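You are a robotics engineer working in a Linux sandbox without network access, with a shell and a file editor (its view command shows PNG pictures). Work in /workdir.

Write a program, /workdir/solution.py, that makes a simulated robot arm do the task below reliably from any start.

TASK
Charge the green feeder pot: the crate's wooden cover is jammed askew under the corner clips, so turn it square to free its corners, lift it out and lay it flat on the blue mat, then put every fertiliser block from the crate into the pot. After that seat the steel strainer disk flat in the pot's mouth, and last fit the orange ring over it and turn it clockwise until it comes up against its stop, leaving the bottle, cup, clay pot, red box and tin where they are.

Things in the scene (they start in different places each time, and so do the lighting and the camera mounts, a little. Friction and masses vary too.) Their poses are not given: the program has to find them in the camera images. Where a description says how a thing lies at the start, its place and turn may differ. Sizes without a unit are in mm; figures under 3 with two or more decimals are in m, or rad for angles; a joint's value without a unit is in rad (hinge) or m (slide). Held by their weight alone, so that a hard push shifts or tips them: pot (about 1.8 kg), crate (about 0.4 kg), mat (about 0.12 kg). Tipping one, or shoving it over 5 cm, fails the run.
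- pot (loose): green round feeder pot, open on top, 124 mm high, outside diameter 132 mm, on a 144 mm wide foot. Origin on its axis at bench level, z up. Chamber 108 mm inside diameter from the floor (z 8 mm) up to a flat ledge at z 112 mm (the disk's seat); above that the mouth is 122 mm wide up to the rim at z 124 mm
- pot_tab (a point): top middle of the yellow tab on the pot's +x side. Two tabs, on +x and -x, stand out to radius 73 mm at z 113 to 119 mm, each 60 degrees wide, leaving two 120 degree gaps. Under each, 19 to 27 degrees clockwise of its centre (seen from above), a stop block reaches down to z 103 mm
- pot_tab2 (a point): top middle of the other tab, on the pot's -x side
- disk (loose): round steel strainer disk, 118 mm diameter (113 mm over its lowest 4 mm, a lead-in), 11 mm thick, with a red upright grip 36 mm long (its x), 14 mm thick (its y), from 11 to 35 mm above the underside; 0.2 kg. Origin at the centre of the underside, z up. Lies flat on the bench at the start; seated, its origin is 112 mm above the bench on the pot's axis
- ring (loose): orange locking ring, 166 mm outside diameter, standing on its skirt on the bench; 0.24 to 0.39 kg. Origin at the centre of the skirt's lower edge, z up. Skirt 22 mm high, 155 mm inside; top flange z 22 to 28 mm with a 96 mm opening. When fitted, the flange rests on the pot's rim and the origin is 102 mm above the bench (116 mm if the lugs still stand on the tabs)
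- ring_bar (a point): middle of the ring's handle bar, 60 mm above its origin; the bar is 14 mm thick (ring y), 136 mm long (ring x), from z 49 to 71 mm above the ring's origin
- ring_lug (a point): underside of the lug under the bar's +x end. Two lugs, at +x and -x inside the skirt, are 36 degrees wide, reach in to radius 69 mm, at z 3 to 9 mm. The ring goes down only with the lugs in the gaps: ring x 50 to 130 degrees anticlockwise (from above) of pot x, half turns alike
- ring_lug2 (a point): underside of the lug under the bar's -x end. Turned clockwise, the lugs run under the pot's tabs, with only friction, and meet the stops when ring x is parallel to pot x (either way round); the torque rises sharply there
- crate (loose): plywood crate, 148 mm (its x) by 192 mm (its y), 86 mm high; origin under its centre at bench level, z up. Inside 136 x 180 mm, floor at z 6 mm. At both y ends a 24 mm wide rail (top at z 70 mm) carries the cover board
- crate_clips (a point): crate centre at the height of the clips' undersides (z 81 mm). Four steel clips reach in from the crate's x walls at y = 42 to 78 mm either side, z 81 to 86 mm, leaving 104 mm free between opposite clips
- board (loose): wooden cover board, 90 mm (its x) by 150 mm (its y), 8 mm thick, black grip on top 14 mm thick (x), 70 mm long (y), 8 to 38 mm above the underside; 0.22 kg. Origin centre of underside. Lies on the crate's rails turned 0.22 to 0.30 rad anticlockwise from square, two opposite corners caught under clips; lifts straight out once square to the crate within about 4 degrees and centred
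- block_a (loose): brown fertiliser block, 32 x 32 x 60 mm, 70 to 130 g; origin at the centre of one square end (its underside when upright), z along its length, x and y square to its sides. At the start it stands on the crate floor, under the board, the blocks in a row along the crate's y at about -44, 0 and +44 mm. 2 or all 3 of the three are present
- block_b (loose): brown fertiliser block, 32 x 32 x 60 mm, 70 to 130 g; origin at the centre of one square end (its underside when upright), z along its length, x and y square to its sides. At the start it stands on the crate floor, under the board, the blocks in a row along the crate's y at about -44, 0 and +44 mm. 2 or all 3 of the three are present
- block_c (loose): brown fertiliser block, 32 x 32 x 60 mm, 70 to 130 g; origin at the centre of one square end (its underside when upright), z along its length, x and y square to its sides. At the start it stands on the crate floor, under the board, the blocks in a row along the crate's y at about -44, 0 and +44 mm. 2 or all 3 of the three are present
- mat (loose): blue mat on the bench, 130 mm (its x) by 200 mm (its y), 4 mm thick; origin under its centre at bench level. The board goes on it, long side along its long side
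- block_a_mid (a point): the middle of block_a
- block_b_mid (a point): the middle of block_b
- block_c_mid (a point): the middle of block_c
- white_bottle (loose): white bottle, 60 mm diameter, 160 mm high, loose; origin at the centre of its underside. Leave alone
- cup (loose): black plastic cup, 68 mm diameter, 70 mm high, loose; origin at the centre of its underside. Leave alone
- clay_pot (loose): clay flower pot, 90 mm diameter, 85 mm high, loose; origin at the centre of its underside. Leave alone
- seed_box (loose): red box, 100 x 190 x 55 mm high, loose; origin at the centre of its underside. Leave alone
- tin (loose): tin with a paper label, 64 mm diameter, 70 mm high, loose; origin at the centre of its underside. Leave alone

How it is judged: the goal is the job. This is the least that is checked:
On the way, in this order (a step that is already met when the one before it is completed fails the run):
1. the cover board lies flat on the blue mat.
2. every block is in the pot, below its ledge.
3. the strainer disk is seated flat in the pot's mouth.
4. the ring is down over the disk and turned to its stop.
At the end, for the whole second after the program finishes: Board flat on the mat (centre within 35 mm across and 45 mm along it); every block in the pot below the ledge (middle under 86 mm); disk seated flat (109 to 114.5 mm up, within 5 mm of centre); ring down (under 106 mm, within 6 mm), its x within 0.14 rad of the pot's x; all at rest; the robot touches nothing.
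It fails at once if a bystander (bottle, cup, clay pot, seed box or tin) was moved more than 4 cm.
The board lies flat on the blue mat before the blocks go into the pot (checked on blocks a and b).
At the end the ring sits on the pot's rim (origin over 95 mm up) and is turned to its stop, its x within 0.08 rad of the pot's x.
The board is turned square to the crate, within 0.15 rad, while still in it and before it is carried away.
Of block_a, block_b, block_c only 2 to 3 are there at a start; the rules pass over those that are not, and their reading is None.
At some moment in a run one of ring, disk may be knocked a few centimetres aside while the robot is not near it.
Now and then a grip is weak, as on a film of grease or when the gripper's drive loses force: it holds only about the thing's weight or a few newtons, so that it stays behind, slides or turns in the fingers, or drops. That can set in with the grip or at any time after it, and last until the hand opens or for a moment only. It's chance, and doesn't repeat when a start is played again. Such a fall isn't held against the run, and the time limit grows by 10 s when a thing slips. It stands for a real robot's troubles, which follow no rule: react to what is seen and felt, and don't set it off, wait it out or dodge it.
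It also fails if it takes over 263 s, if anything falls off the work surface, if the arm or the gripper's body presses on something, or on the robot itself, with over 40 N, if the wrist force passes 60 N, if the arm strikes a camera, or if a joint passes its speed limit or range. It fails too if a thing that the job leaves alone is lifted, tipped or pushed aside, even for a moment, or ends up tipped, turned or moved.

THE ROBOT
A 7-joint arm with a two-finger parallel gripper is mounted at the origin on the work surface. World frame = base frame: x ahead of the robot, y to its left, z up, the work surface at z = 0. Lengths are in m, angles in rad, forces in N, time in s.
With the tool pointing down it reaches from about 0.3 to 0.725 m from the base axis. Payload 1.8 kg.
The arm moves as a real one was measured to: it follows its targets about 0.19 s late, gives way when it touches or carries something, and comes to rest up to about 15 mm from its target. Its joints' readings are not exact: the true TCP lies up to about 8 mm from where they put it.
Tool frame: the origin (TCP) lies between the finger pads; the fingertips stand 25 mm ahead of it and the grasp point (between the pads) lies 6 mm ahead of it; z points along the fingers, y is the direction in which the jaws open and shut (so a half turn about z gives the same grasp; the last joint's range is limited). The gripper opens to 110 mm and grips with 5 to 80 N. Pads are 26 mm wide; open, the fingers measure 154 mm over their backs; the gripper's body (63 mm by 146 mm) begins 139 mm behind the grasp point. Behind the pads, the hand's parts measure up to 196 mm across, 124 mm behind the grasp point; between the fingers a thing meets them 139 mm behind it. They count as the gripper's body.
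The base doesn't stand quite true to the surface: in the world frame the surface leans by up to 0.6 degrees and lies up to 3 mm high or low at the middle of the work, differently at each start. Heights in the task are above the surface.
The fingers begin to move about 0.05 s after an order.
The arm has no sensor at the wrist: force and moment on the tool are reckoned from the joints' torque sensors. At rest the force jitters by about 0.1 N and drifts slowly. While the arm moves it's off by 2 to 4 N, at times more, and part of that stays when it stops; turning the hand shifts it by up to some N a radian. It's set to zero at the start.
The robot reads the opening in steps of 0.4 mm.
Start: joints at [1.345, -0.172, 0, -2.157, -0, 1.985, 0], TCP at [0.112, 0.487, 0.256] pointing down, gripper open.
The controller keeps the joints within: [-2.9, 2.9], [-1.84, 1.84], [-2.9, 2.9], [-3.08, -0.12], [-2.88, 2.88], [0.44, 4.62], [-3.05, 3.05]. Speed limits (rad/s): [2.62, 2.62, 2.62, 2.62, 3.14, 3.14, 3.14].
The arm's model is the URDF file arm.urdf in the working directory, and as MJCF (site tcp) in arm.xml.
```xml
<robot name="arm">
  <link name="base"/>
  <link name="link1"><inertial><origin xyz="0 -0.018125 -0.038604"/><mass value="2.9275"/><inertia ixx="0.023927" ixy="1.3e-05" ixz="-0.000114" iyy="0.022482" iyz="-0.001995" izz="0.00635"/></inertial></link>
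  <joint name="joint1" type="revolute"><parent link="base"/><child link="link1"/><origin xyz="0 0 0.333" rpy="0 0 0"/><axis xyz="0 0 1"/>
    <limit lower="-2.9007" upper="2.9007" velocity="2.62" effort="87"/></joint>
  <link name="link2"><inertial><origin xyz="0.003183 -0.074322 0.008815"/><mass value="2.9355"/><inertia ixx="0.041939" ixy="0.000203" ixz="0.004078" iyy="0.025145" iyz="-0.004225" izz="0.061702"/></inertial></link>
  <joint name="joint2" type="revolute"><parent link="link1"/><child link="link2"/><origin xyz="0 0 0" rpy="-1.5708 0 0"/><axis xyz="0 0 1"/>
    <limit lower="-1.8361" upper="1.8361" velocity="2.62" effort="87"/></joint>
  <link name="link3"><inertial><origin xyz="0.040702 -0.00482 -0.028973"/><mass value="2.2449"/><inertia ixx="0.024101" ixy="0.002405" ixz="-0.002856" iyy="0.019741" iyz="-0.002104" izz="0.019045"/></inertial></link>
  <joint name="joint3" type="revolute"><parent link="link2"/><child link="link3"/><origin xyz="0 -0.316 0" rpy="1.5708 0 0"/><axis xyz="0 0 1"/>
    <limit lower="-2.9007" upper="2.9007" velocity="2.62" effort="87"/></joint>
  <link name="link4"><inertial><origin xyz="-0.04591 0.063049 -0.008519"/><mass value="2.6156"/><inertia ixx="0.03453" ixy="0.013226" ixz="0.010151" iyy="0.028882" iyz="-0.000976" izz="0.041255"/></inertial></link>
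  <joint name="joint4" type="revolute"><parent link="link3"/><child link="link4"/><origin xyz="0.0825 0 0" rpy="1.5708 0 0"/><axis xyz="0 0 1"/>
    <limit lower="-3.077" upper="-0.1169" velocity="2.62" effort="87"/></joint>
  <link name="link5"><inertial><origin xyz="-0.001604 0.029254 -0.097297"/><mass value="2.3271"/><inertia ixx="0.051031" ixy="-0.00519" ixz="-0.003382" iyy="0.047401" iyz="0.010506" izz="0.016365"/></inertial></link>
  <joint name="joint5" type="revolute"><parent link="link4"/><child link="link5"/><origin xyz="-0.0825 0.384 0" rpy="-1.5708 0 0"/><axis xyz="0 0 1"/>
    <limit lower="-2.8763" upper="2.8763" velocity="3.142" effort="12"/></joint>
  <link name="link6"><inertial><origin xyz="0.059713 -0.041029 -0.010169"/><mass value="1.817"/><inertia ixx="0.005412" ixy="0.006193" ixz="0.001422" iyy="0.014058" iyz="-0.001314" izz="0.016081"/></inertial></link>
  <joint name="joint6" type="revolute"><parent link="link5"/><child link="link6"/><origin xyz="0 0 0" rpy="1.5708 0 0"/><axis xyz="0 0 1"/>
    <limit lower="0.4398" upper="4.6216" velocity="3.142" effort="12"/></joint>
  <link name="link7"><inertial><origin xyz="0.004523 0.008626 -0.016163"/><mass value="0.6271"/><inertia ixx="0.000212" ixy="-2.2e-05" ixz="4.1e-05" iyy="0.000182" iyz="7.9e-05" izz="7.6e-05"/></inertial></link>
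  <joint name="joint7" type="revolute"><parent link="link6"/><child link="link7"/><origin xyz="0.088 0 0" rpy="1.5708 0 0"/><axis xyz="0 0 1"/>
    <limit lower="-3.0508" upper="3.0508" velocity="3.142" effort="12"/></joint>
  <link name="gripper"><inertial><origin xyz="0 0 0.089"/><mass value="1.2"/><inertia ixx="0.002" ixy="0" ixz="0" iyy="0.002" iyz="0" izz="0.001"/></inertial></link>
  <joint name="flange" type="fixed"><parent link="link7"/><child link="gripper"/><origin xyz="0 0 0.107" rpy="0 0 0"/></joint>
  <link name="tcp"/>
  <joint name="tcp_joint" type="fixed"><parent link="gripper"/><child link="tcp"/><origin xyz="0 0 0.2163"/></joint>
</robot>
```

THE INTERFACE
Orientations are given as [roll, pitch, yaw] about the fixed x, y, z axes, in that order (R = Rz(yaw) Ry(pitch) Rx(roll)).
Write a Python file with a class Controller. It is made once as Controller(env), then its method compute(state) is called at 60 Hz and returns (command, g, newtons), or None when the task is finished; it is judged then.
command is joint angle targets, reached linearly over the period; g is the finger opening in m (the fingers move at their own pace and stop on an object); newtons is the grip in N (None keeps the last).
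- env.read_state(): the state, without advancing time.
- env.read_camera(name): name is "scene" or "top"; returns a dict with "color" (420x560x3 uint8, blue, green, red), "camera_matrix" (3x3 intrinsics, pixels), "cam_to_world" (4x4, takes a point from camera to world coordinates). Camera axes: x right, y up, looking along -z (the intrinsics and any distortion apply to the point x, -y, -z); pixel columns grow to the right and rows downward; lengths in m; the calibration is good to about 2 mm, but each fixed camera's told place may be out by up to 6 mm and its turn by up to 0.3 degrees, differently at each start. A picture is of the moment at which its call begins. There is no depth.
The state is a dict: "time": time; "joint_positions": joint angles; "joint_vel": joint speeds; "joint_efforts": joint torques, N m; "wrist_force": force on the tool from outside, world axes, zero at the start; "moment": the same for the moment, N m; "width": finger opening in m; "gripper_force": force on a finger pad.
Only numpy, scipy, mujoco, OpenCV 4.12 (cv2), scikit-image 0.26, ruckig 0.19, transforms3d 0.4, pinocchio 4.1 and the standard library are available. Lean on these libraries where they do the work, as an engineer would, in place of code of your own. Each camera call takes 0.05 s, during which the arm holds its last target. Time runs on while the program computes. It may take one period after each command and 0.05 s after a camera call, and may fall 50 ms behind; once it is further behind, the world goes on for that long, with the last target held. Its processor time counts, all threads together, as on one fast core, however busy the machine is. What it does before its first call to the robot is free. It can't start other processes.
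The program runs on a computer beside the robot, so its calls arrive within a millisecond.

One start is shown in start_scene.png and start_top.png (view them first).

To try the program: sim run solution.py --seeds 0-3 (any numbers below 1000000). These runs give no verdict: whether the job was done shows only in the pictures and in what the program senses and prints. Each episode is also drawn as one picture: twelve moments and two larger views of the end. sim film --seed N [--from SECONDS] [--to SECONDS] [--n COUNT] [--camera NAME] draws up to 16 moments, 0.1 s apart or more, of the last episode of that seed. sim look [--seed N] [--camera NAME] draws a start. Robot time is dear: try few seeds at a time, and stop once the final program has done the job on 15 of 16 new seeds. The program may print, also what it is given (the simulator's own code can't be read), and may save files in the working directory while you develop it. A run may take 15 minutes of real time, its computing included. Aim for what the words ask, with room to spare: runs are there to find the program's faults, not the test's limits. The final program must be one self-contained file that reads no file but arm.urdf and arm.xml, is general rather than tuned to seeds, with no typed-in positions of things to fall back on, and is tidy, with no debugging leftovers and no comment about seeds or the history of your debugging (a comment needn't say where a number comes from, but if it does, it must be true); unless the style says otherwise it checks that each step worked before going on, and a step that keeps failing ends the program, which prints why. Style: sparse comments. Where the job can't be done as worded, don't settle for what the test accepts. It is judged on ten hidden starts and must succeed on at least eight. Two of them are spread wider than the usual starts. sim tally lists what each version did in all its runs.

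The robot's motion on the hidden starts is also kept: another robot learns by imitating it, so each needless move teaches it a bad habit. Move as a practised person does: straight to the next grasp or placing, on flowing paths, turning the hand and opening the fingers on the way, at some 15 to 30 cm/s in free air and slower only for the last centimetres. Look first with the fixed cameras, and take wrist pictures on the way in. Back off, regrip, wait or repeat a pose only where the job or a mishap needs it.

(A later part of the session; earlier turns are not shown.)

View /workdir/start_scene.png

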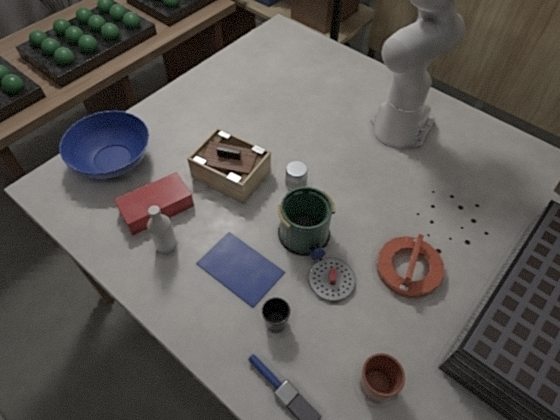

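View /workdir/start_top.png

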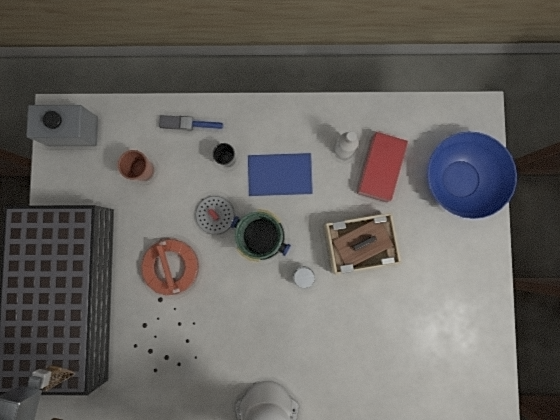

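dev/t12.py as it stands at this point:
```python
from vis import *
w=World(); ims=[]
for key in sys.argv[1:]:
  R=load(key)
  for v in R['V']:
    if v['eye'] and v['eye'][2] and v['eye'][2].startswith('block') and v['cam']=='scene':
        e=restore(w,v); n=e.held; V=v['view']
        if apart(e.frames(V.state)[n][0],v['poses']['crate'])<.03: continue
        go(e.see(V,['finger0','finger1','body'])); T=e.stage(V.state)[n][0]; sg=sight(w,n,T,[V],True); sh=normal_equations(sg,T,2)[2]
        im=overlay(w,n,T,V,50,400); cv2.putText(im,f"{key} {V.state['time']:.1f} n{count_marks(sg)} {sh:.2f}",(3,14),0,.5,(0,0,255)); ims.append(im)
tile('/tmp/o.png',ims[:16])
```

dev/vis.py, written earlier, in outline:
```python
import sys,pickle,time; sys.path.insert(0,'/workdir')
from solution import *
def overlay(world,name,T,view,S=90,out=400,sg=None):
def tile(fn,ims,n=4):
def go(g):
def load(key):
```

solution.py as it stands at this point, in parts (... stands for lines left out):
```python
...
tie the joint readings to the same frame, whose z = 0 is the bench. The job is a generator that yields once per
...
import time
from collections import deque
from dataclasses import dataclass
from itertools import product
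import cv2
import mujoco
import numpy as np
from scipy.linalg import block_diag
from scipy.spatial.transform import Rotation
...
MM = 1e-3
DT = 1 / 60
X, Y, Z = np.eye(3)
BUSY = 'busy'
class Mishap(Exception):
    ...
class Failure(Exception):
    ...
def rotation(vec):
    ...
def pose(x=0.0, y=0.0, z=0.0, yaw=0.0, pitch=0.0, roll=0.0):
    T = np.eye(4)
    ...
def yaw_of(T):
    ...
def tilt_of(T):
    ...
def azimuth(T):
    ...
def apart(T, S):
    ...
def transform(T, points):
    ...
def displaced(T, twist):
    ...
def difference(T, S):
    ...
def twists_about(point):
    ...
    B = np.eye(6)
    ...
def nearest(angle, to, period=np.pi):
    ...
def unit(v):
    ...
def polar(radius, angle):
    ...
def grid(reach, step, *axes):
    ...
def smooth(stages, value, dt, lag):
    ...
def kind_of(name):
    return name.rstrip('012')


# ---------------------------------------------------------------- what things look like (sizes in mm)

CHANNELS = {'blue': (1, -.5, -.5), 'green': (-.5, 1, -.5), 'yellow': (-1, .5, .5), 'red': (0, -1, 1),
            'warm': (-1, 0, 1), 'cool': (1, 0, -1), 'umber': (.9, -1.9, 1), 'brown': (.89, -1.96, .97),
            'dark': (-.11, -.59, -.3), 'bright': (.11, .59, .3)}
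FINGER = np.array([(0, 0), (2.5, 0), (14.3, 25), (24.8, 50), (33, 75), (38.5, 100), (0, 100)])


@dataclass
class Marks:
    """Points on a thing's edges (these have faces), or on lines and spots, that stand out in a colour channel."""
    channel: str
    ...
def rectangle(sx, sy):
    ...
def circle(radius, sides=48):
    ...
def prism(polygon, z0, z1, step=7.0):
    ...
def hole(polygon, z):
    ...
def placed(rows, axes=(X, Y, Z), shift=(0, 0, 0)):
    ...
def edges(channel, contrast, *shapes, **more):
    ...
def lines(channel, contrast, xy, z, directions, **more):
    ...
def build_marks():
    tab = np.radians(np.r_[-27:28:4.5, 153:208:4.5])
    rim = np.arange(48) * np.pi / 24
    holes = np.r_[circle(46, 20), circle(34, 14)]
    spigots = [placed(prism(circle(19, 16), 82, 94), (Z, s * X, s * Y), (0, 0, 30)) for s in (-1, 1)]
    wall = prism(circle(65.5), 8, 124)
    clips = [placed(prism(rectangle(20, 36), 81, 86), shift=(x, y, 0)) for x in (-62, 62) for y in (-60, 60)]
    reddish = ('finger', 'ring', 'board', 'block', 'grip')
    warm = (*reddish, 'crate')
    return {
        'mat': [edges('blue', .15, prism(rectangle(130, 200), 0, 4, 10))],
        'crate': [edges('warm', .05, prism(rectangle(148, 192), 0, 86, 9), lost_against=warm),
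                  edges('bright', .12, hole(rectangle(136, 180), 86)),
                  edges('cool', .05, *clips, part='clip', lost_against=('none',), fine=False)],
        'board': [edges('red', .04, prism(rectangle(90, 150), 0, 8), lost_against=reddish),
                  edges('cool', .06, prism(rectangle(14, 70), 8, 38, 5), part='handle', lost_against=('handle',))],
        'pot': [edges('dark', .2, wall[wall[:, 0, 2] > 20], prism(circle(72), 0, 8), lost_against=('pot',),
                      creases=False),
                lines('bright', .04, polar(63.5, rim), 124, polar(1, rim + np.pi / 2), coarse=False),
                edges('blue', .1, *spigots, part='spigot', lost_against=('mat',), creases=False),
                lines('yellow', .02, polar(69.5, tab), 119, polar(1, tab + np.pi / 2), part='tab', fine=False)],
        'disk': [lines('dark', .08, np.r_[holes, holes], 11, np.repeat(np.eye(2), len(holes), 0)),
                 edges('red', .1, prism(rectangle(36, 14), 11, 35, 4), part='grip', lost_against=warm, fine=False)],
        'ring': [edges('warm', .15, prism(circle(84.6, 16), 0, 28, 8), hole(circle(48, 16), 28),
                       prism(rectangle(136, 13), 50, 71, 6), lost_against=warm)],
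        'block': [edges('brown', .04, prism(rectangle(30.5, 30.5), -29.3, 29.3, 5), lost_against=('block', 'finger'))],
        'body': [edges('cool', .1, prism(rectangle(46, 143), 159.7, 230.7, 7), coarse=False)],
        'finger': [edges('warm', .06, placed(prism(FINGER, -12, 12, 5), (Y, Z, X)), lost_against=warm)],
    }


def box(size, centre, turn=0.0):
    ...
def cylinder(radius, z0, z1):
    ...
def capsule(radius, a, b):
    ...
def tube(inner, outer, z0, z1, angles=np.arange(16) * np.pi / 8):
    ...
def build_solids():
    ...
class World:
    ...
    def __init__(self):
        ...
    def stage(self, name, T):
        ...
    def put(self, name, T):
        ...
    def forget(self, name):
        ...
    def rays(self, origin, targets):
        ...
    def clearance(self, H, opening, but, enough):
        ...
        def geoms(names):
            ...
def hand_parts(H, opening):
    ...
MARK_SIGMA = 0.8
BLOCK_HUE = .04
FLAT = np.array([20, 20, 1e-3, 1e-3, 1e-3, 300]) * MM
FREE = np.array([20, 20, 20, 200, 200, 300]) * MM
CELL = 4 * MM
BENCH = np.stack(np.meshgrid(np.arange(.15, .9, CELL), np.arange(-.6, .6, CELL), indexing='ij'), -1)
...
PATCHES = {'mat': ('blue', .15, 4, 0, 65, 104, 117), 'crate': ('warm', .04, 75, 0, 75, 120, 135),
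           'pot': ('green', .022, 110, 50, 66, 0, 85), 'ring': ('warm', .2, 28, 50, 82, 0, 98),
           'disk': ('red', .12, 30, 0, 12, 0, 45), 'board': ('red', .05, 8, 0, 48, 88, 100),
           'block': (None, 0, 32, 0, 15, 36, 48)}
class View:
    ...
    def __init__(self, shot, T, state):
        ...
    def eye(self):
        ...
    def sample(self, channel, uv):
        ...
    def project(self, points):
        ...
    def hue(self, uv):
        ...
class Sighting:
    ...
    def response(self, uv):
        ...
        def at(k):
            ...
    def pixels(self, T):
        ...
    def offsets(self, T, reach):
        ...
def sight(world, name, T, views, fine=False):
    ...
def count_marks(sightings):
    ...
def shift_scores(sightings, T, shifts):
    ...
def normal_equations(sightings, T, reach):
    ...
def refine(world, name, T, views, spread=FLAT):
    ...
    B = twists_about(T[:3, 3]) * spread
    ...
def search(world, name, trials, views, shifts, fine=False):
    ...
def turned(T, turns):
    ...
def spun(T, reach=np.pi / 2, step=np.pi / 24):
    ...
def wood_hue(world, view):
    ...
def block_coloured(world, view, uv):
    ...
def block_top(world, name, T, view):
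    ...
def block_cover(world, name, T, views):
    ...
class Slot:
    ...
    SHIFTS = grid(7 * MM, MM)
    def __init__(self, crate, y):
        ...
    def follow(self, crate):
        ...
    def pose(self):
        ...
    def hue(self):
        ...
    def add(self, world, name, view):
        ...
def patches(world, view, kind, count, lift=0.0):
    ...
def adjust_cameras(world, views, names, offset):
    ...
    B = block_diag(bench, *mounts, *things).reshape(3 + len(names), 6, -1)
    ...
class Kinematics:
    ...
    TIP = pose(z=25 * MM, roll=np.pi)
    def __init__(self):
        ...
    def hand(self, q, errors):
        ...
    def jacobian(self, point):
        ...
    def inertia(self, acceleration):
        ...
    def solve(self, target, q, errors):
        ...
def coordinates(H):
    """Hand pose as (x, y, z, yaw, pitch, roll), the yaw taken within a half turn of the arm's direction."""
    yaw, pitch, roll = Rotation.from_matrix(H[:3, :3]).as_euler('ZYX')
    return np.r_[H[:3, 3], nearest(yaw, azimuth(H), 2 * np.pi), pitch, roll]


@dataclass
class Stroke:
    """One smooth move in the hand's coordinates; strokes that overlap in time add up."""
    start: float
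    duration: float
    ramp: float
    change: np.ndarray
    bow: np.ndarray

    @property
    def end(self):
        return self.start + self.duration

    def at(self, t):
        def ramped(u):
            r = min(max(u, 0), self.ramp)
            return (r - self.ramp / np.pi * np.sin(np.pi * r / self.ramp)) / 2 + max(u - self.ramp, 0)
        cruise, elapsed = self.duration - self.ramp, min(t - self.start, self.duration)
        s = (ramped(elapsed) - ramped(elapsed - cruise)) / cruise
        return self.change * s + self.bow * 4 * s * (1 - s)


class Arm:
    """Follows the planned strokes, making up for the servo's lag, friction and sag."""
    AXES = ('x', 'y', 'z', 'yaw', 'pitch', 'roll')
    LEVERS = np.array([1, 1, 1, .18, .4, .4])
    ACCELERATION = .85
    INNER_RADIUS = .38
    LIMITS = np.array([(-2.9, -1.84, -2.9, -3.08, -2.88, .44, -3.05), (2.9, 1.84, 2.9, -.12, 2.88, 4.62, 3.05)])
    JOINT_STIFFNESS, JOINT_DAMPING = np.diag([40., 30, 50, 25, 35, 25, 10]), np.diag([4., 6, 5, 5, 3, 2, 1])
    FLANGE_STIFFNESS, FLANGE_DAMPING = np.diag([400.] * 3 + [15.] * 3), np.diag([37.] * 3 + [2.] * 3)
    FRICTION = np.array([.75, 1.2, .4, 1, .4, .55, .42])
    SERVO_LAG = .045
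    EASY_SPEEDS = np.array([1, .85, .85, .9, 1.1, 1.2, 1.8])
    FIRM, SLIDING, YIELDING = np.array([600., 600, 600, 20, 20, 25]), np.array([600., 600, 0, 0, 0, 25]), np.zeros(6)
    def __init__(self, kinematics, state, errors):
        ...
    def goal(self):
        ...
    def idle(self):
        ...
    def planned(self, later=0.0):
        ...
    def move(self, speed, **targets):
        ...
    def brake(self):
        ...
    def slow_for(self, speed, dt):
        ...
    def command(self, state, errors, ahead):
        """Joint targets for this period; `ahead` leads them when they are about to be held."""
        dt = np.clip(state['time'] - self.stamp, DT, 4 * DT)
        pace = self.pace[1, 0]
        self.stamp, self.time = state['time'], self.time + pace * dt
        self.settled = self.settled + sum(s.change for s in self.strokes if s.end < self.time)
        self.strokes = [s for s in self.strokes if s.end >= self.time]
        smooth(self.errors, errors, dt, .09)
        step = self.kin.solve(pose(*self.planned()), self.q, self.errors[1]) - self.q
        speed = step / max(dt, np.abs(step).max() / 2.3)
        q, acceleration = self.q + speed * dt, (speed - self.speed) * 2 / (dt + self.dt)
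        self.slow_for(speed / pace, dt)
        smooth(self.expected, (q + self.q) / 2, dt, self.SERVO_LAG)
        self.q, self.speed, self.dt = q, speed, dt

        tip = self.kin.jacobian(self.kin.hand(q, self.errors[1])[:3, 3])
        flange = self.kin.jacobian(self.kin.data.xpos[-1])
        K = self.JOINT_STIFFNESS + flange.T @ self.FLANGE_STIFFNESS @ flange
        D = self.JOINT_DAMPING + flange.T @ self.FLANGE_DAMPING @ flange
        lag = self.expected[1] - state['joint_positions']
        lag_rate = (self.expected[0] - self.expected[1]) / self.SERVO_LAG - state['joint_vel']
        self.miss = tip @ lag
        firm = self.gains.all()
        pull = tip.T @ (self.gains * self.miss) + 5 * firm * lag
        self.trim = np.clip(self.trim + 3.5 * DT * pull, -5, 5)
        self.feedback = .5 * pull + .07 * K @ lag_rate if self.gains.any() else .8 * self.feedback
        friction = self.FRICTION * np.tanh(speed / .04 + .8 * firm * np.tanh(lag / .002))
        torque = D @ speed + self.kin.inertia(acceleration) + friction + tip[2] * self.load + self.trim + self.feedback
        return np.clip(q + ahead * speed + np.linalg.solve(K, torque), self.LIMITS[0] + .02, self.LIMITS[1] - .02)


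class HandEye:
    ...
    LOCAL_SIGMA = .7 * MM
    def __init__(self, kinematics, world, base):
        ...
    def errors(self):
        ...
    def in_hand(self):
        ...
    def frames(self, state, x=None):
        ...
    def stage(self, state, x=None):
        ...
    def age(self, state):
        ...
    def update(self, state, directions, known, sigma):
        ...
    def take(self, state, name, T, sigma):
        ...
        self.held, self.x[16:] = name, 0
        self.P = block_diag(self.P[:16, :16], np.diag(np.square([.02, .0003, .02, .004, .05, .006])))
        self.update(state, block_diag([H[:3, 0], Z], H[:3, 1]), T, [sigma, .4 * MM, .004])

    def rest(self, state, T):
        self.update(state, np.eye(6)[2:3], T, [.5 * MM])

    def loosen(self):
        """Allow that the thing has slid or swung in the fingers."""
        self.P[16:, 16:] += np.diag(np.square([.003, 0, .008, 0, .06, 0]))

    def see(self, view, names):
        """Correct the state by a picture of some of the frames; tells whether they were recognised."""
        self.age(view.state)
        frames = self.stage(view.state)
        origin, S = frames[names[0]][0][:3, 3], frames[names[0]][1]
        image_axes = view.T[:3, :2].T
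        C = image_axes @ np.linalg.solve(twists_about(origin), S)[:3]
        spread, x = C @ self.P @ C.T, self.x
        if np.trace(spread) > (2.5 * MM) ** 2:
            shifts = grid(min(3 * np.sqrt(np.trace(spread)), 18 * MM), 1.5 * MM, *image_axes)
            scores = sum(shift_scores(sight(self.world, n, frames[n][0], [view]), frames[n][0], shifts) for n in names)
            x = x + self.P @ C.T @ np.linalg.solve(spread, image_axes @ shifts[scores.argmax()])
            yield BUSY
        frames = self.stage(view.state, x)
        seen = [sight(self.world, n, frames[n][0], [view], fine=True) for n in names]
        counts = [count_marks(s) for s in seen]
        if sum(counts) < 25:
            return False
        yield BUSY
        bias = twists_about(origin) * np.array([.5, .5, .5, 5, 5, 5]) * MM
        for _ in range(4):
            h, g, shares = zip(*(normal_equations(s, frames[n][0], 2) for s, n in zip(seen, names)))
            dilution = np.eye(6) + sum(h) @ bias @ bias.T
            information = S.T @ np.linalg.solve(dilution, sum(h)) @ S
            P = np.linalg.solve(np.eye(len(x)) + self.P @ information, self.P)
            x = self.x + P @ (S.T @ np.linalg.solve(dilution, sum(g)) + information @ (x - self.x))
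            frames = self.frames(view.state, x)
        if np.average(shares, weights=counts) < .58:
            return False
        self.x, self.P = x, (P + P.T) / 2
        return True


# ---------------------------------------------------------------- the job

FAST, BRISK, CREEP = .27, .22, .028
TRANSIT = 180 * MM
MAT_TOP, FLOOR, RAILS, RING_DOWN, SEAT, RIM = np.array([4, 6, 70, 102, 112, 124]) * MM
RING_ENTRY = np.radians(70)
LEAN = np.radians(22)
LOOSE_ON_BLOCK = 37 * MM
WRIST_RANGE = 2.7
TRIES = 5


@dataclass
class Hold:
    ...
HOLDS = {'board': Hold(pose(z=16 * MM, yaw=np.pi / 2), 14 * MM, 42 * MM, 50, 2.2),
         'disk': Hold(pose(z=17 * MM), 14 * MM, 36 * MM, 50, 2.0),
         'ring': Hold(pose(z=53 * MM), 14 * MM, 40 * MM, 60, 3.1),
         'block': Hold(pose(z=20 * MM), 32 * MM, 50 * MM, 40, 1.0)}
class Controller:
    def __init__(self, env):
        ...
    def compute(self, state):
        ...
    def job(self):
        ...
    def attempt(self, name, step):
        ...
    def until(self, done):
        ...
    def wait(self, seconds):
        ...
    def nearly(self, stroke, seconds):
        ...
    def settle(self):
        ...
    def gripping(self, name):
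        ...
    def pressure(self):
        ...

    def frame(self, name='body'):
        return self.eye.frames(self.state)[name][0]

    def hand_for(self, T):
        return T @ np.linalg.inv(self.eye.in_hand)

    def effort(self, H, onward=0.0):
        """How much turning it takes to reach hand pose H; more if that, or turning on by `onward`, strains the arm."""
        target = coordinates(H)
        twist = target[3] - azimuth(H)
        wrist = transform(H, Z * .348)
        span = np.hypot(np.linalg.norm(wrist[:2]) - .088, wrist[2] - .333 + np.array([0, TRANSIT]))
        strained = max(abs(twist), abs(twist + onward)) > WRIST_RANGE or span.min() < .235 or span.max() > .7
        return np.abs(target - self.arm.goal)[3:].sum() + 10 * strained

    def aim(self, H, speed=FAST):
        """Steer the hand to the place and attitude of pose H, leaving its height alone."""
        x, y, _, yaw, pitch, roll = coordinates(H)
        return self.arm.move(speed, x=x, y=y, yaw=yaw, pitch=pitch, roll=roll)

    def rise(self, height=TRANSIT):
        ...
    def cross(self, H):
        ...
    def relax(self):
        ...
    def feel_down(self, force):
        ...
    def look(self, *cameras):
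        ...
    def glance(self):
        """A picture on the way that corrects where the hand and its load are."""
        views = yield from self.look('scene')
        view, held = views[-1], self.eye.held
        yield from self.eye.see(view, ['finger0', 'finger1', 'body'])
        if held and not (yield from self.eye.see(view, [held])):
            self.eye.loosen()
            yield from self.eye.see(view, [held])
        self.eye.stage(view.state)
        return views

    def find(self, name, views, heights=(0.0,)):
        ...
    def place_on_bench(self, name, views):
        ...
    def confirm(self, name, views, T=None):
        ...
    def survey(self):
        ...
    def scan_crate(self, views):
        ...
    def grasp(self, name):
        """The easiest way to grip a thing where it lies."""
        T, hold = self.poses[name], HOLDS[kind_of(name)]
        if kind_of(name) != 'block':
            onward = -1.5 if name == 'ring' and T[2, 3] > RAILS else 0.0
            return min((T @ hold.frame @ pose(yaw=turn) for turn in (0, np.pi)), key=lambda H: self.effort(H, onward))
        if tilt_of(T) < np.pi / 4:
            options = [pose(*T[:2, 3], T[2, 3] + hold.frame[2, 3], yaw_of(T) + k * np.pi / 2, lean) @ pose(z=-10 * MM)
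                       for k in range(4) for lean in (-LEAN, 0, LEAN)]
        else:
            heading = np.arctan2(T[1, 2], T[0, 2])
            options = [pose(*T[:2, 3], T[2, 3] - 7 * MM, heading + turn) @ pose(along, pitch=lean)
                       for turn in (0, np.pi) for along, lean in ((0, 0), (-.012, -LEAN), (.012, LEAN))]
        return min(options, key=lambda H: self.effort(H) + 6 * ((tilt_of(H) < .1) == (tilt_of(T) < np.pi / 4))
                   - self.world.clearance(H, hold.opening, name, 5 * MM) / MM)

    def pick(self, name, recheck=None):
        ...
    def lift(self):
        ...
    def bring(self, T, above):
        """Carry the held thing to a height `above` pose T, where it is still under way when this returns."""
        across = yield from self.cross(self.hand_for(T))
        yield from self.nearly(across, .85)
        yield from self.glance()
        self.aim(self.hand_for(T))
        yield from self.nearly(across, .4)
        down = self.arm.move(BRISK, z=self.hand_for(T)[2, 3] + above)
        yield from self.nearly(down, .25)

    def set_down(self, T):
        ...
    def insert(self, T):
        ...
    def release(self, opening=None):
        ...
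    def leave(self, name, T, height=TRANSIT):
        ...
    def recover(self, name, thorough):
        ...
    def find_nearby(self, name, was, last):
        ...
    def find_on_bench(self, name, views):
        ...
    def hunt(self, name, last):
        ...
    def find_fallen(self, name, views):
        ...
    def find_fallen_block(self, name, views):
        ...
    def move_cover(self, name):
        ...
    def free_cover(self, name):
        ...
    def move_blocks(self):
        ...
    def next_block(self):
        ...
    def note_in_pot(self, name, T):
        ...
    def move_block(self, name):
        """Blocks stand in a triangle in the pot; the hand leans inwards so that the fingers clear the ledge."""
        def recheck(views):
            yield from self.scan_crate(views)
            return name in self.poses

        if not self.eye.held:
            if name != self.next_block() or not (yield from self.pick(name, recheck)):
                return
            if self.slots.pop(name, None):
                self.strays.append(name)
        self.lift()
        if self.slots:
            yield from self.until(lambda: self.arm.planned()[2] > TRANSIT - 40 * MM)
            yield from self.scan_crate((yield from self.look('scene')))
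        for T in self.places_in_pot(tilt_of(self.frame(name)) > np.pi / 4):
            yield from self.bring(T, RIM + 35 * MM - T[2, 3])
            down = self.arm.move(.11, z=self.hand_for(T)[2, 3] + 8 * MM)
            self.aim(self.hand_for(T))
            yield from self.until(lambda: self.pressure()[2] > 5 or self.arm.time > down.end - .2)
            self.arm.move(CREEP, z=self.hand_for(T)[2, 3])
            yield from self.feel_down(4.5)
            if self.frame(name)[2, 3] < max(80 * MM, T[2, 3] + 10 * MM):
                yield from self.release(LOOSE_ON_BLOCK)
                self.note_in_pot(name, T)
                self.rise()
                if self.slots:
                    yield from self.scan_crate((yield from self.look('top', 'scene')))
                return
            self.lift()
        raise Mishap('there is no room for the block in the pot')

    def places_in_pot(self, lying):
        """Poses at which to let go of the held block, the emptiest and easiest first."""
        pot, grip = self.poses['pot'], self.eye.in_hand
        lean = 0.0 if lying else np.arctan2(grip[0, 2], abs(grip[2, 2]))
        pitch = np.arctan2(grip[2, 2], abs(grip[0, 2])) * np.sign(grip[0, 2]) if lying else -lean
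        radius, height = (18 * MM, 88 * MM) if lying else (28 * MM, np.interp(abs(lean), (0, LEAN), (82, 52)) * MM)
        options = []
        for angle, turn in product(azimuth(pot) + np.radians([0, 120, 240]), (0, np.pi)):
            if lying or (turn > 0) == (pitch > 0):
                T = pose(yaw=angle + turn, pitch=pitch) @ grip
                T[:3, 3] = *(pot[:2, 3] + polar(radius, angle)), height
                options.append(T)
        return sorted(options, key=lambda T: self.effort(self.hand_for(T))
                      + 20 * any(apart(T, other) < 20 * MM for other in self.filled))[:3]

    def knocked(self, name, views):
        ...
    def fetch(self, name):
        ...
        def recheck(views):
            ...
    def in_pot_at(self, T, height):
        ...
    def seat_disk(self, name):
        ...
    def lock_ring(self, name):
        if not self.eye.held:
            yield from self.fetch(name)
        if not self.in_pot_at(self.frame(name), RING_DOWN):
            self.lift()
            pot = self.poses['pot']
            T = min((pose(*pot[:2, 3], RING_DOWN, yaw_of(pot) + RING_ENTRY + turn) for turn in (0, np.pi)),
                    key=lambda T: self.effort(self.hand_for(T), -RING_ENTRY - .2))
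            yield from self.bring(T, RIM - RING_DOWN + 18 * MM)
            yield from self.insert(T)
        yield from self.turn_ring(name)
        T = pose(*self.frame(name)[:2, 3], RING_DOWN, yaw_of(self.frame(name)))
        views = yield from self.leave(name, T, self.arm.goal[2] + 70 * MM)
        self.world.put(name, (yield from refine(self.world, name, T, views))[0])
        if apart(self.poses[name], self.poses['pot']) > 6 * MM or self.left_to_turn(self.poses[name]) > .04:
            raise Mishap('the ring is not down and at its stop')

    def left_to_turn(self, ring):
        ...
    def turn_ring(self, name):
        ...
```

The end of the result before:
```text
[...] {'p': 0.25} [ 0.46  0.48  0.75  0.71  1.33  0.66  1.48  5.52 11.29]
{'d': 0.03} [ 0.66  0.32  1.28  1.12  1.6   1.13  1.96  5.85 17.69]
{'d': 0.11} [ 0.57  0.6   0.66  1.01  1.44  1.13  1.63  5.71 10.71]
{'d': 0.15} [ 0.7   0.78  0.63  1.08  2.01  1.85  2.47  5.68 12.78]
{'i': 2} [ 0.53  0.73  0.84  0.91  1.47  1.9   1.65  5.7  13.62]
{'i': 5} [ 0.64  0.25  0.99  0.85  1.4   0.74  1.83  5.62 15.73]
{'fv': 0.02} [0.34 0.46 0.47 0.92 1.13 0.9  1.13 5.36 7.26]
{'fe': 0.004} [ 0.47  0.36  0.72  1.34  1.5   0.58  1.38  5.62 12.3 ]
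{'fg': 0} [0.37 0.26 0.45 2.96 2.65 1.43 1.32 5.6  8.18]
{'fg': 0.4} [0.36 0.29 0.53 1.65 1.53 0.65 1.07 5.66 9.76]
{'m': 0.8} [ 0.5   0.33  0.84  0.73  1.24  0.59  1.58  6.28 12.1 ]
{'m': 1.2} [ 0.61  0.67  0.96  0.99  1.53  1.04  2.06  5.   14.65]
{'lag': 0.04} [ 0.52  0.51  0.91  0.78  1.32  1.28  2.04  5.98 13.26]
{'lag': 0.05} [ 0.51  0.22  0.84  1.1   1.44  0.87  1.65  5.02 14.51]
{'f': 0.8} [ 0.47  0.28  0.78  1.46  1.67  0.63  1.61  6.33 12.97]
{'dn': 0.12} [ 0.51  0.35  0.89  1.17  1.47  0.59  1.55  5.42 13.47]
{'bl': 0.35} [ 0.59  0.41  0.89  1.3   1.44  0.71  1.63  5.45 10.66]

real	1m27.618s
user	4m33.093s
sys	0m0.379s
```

```bash
cd /workdir && time python dev/tune.py "dict(fv=.02,d=.09,p=.4,fg=.6,bl=.35,lag=.048)" "dict(p=(.25,.55),d=(.07,.11),fv=(.012,.03),fg=(.4,.8),m=(.9,),f=(.9,),bl=(.42,))"
```

View /tmp/pl.png

```text
{} [0.33 0.34 0.47 1.55 1.4  0.83 1.01 4.75 6.1 ]
{'p': 0.25} [0.3  0.53 0.46 1.03 1.37 0.81 1.33 4.78 6.29]
{'p': 0.55} [0.4  0.24 0.5  1.97 1.46 1.01 1.4  4.8  6.65]
{'d': 0.07} [0.42 0.2  0.43 1.81 1.53 1.06 1.25 4.77 7.2 ]
{'d': 0.11} [0.3  0.57 0.59 1.27 1.39 1.18 1.22 4.56 6.12]
{'fv': 0.012} [0.29 0.4  0.49 1.35 1.35 1.04 1.05 4.66 5.65]
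{'fv': 0.03} [0.38 0.29 0.47 1.66 1.39 0.91 1.03 5.03 6.47]
{'fg': 0.4} [0.34 0.31 0.47 1.77 1.58 0.94 1.04 4.71 6.02]
{'fg': 0.8} [0.34 0.39 0.47 1.31 1.28 0.75 1.06 4.78 6.24]
{'m': 0.9} [0.35 0.52 0.38 0.84 1.34 0.81 1.37 5.05 7.75]
{'f': 0.9} [0.35 0.29 0.49 1.87 1.66 0.96 1.11 4.99 6.19]
{'bl': 0.42} [ 0.4   0.37  0.59  1.6   1.46  0.96  1.31  4.62 10.83]

real	0m53.182s
user	2m53.569s
sys	0m0.372s
```

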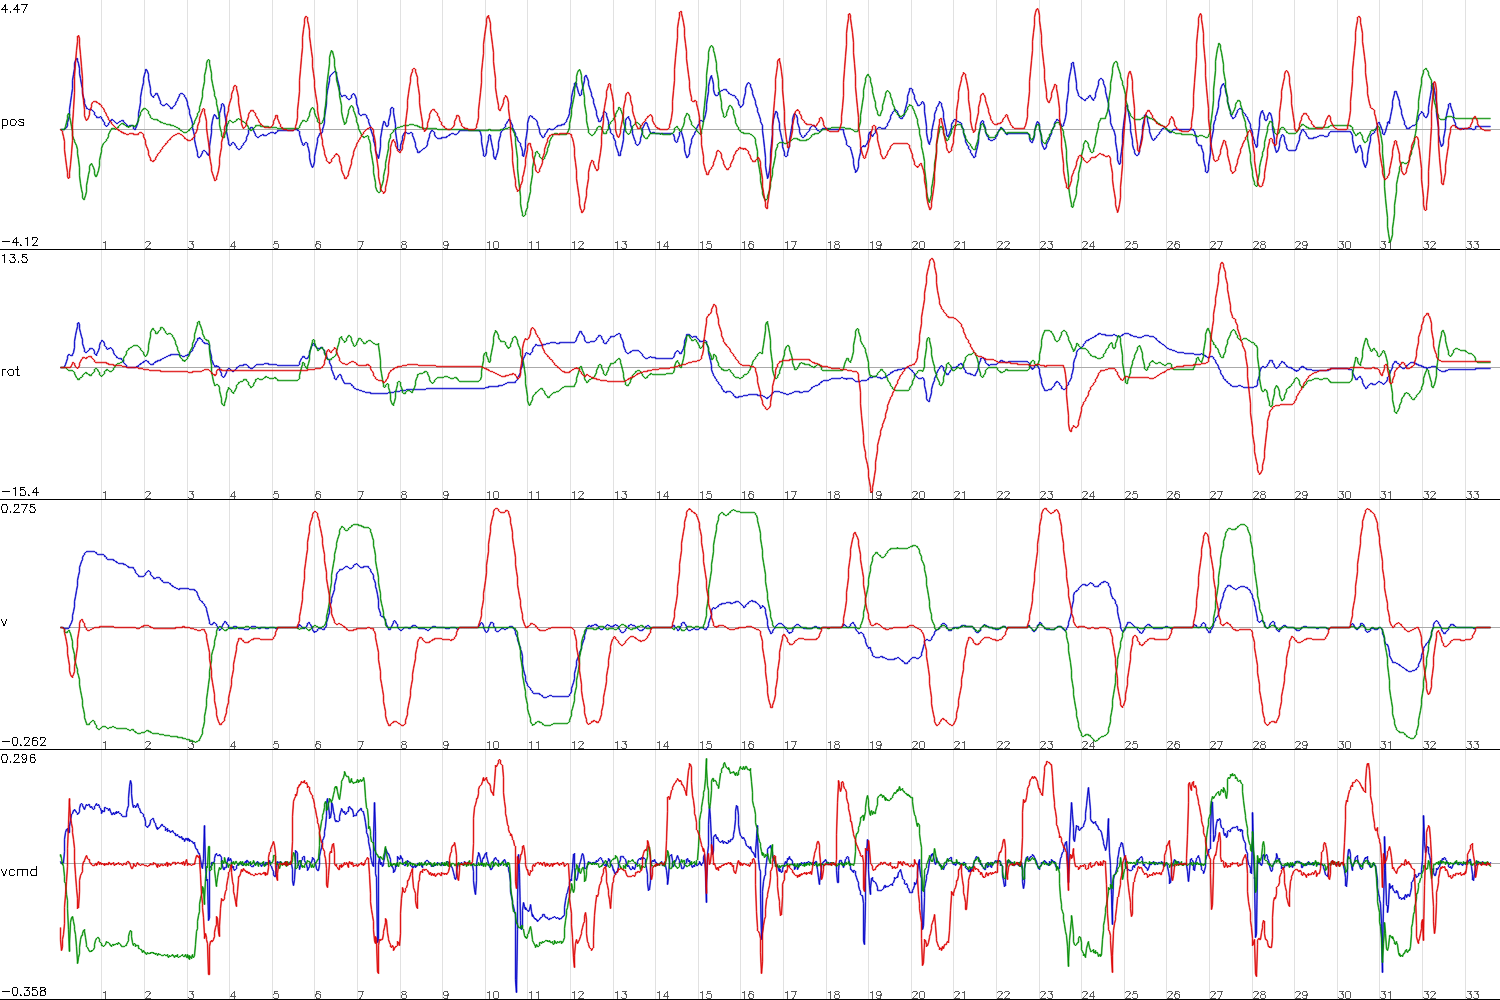

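```bash
cd /workdir && cat > dev/ed.py <<'E'
class Ed:
    def __enter__(s): s.s=open('/workdir/solution.py').read(); return s
    def __call__(s,a,b,n=1):
        assert s.s.count(a)==n,(a,s.s.count(a)); s.s=s.s.replace(a,b)
    def between(s,a,b,new):
        i=s.s.index(a); j=s.s.index(b,i); s.s=s.s[:i]+new+s.s[j:]
    def __exit__(s,t,*a):
        if t is None: open('/workdir/solution.py','w').write(s.s)
E
python - <<'E'
import sys; sys.path.insert(0,'dev')
from ed import Ed
with Ed() as r:
    r("SERVO_LAG = .045","SERVO_LAG = .048")
    r(".5 * pull + .07 * K @ lag_rate",".42 * pull + .085 * K @ lag_rate")
    r("speed / .04 + .8 * firm","speed / .02 + .7 * firm")
    r("[(0, 0), (2.5, 0), (14.3, 25), (24.8, 50), (33, 75), (38.5, 100), (0, 100)]","[(0, 1.3), (2.8, 1.3), (14.2, 25), (24.8, 50), (33.1, 75), (38.7, 100), (0, 100)]")
    r("prism(FINGER, -12, 12, 5)","prism(FINGER, -11.8, 11.8, 5)")
    r("yield from self.nearly(down, .25)","yield from self.nearly(down, .33)")
E
python dev/geo.py 465858 484414 494268 474283 474609 449272 474578 493318; python dev/t12.py 474609 449272 474578 493318
```

View /tmp/o.png

```text
{'inner': '-0.10+-0.07', 'side': '-0.09+-0.06', 'tip': '-0.75+-0.37', 'b0': '-0.36+-0.17', 'b1': '-0.02+-0.16', 'b2': '-0.17+-0.15', 'b3': '-0.10+-0.19', 'Bx': '0.04+-0.06', 'By': '-0.10+-0.08', 'Bz0': '-0.76+-0.25', 'Bz1': '0.62+-0.25', 'lat': '1.50+-0.32', 'roll': '0.58+-2.02', 'side_b': '0.00+-3.00', 'end_b': '0.00+-3.00'}
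hand shift [ 1.208  0.903 -1.998  0.524  4.292  3.44 ]
hand shift [ 1.16   0.724 -0.053  0.226 -1.03  -0.973]
hand shift [ 0.409  0.349 -0.565 -1.277  2.836 -0.285]
hand shift [ 1.029  0.711 -0.272 -0.122  0.994 -0.26 ]
hand shift [ 1.114  0.903 -0.205 -0.924  0.156  0.253]
hand shift [ 0.571  0.565 -0.279 -0.34   3.224 -1.062]
hand shift [ 1.225  0.719  0.169 -2.137  1.399  2.334]
hand shift [1.307 0.762 0.175 0.46  0.368 0.449]
finger0 10120 0.3427458731267186
body 11731 0.3238942354499443
```

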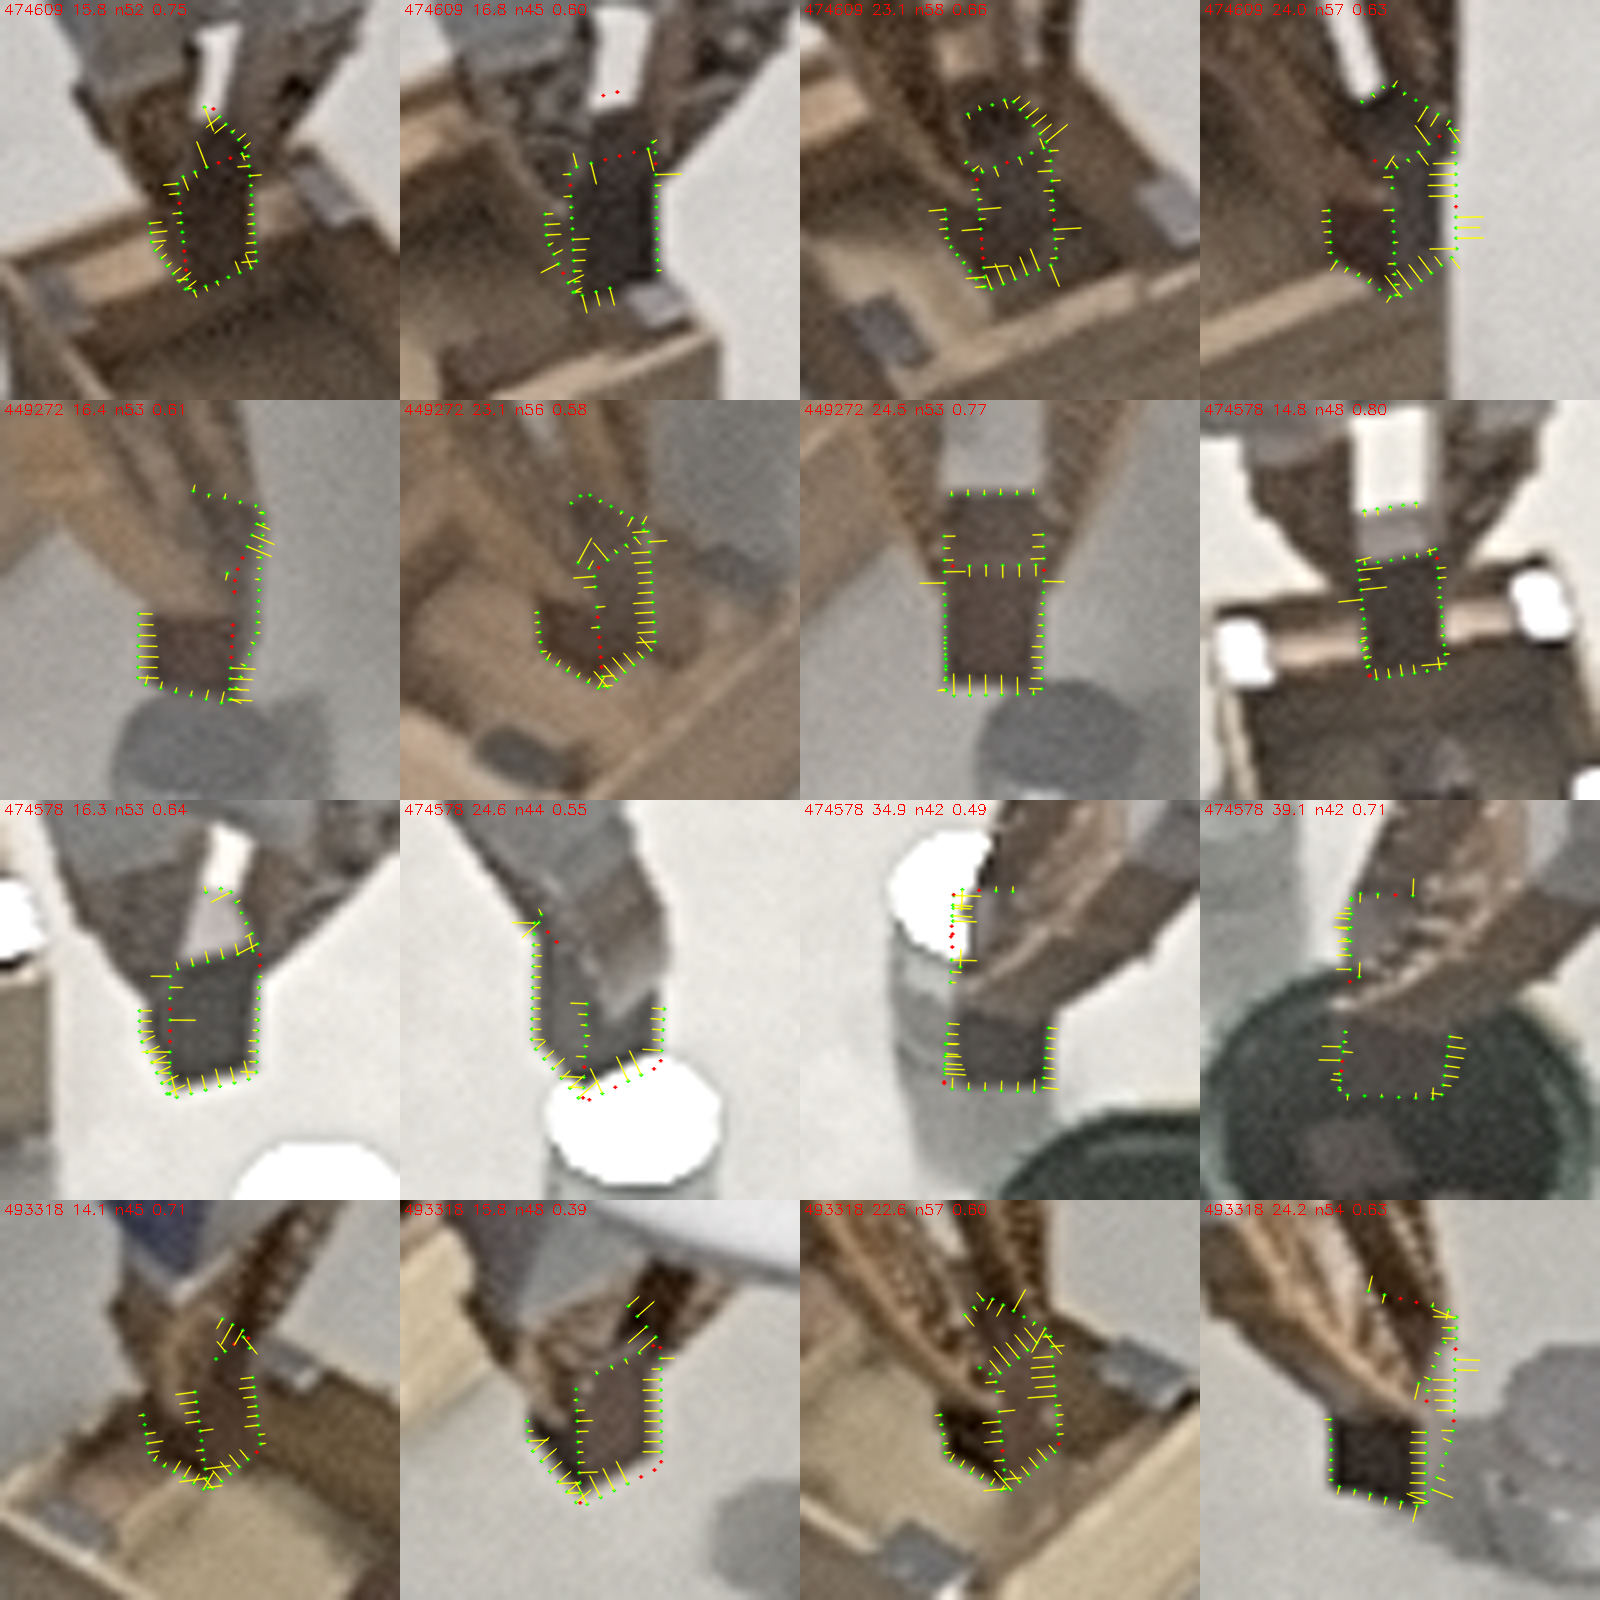

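```bash
cd /workdir && python - <<'E'
import sys; sys.path.insert(0,'dev')
from ed import Ed
with Ed() as r:
    r("[(0, 1.3), (2.8, 1.3), (14.2, 25)","[(0, 1.5), (2.7, 1.5), (14.1, 25)")
    r("prism(rectangle(46, 143), 159.7, 230.7, 7)","prism(rectangle(46, 143), 160, 231, 7)")
    r('''    def loosen(self):
        """Allow that the thing has slid or swung in the fingers."""
        self.P[16:, 16:] += np.diag(np.square([.003, 0, .008, 0, .06, 0]))

    def see(self, view, names):''','''    def see_held(self, view):
        """If the held thing is not where it was, allow that it has slid or swung in the fingers."""
        if not (yield from self.see(view, [self.held])):
            slack = block_diag(np.zeros((16, 16)), np.diag(np.square([.004, 0, .008, 0, .08, 0])))
            self.P = self.P + slack
            if not (yield from self.see(view, [self.held], least=.72)):
                self.P = self.P - slack

    def see(self, view, names, least=.58):''')
    r("np.average(shares, weights=counts) < .58","np.average(shares, weights=counts) < least")
    r('''        view, held = views[-1], self.eye.held
        yield from self.eye.see(view, ['finger0', 'finger1', 'body'])
        if held and not (yield from self.eye.see(view, [held])):
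            self.eye.loosen()
            yield from self.eye.see(view, [held])
        self.eye.stage(view.state)''','''        yield from self.eye.see(views[0], ['finger0', 'finger1', 'body'])
        if self.eye.held:
            yield from self.eye.see_held(views[0])
        self.eye.stage(views[0].state)''')
    r.between("    def effort(","    def aim(",'''    def effort(self, *poses, onward=0.0):
        """Turning needed to pass through some hand poses; more if one, or turning on by `onward`, strains the arm."""
        total, last = 0.0, self.arm.goal
        for H in poses:
            target, wrist = coordinates(H), transform(H, Z * .348)
            twist = target[3] - azimuth(H)
            span = np.hypot(np.linalg.norm(wrist[:2]) - .088, wrist[2] - .333 + np.array([0, TRANSIT]))
            strained = max(abs(twist), abs(twist + onward)) > WRIST_RANGE or span.min() < .235 or span.max() > .7
            total, last = total + np.abs(target - last)[3:].sum() + 10 * strained, target
        return total

''')
    r("key=lambda H: self.effort(H, onward))","key=lambda H: self.effort(H, onward=onward))")
    r("self.effort(self.hand_for(T), -RING_ENTRY - .2)","self.effort(self.hand_for(T), onward=-RING_ENTRY - .2)")
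    r("        x, y, _, yaw, pitch, roll = coordinates(H)\n","        x, y, _, yaw, pitch, roll = coordinates(H)\n        yaw = np.clip(yaw, azimuth(H) - 2.95, azimuth(H) + 2.95)\n")
    r.between("        return min(options, key=lambda H: self.effort(H) + 6","    def pick(",'''
        def cost(H):
            grip = np.linalg.solve(H, T)
            turning = min(self.effort(H, place @ np.linalg.inv(grip)) for place in self.places_in_pot(grip))
            awkward = (tilt_of(H) < .1) == (tilt_of(T) < np.pi / 4)
            return turning / 2 + 6 * awkward - self.world.clearance(H, hold.opening, name, 5 * MM) / MM
        return min(options, key=cost)

''')
E
grep -n "def places_in_pot" -A16 solution.py
```

```text
1493:    def places_in_pot(self, lying):
1494-        """Poses at which to let go of the held block, the emptiest and easiest first."""
1495-        pot, grip = self.poses['pot'], self.eye.in_hand
1496-        lean = 0.0 if lying else np.arctan2(grip[0, 2], abs(grip[2, 2]))
1497-        pitch = np.arctan2(grip[2, 2], abs(grip[0, 2])) * np.sign(grip[0, 2]) if lying else -lean
1498-        radius, height = (18 * MM, 88 * MM) if lying else (28 * MM, np.interp(abs(lean), (0, LEAN), (82, 52)) * MM)
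1499-        options = []
1500-        for angle, turn in product(azimuth(pot) + np.radians([0, 120, 240]), (0, np.pi)):
1501-            if lying or (turn > 0) == (pitch > 0):
1502-                T = pose(yaw=angle + turn, pitch=pitch) @ grip
1503-                T[:3, 3] = *(pot[:2, 3] + polar(radius, angle)), height
1504-                options.append(T)
1505-        return sorted(options, key=lambda T: self.effort(self.hand_for(T))
1506-                      + 20 * any(apart(T, other) < 20 * MM for other in self.filled))[:3]
1507-
1508-    def knocked(self, name, views):
1509-        was = self.poses[name]
```

```bash
cd /workdir && python - <<'E'
import sys; sys.path.insert(0,'dev')
from ed import Ed
with Ed() as r:
    r("""    yaw, pitch, roll = Rotation.from_matrix(H[:3, :3]).as_euler('ZYX')
    return np.r_[H[:3, 3], nearest(yaw, azimuth(H), 2 * np.pi), pitch, roll]""","""    yaw = nearest(np.arctan2(H[1, 0], H[0, 0]), azimuth(H), 2 * np.pi)
    return np.array([*H[:3, 3], yaw, -np.arcsin(H[2, 0]), np.arctan2(H[2, 1], H[2, 2])])""")
    r("""            grip = np.linalg.solve(H, T)
            turning = min(self.effort(H, place @ np.linalg.inv(grip)) for place in self.places_in_pot(grip))
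""","""            turning = self.places_in_pot(np.linalg.solve(H, T), H)[0][0]
""")
    r("for T in self.places_in_pot(tilt_of(self.frame(name)) > np.pi / 4):","for _, T in self.places_in_pot(self.eye.in_hand):")
    r.between("    def places_in_pot","    def knocked",'''    def places_in_pot(self, grip, *via):
        """Efforts and poses for letting go of a block that is at `grip` in the hand, the emptiest and easiest first."""
        pot, lying = self.poses['pot'], tilt_of(grip) > np.pi / 4
        pitch = nearest(-np.arctan2(grip[0, 2], grip[2, 2]), 0, np.pi / 2)
        radius, height = (18, 88) if lying else (28, np.interp(abs(pitch), (0, LEAN), (82, 52)))
        options = []
        for angle in azimuth(pot) + TRIANGLE:
            for turn in (0, np.pi) if lying else (np.pi * (pitch > 0),):
                T = pose(yaw=angle + turn, pitch=pitch) @ grip
                T[:3, 3] = *(pot[:2, 3] + polar(radius * MM, angle)), height * MM
                taken = any(apart(T, other) < 20 * MM for other in self.filled)
                options.append((self.effort(*via, T @ np.linalg.inv(grip)) + 20 * taken, T))
        return sorted(options, key=lambda option: option[0])[:3]

''')
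    r("LOOSE_ON_BLOCK = ","TRIANGLE = np.radians([30, 150, 270])\nLOOSE_ON_BLOCK = ")
E
cat dev/sv.py | head -30
cat > dev/kin.py <<'E'
from vis import *
import solution as S, os
class Env:
    def __init__(s,d): s.d=d
fn='/workdir/data/surv.pkl'
E
python - <<'E'
import pickle
d=pickle.load(open('/workdir/data/s0.pkl','rb')); print(type(d), d.keys() if hasattr(d,'keys') else [type(x) for x in d])
E
```

```text
from vis import *
import solution as S, glob, re
class Env:
    def __init__(s,D): s.D=D
    def read_state(s): return s.D['state']
    def read_camera(s,n): return s.D[n][0]
f=Controller.find
def find(self,name,views,*a):
    r=yield from f(self,name,views,*a); self.sc.append(f'{name} {r[0]:.2f}/{len(patches(self.world,views[0],name,4))}'); return r
Controller.find=find
def one(s):
    D=pickle.load(open(f'data/s{s}.pkl','rb')); c=Controller(Env(D)); c.state=D['state']; c.sc=[]; t=time.process_time()
    try: go(c.survey())
    except Failure as e: return f'{s} FAIL {e} {c.sc}'
    t=time.process_time()-t; vs=[View(D[n][0],c.cameras[n],None) for n in('top','scene')]
    sh=[round(float(go(refine(c.world,n,T,vs))[1]),2) for n,T in list(c.poses.items())]; b=np.linalg.solve(c.poses['crate'],c.poses['board'])
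    return f"{s} {t:.1f}s {' '.join(c.sc)} {sh} board {(b[:2,3]*1000).round(1)} {yaw_of(b):.2f} potyaw {nearest(yaw_of(c.poses['pot']),0):.2f}"
from multiprocessing import Pool
print(*Pool(4).map(one,sorted(int(re.findall(r'\d+',x)[0]) for x in glob.glob('data/s*.pkl'))),sep='\n')
<class 'dict'> dict_keys(['state', 'top', 'scene'])
```

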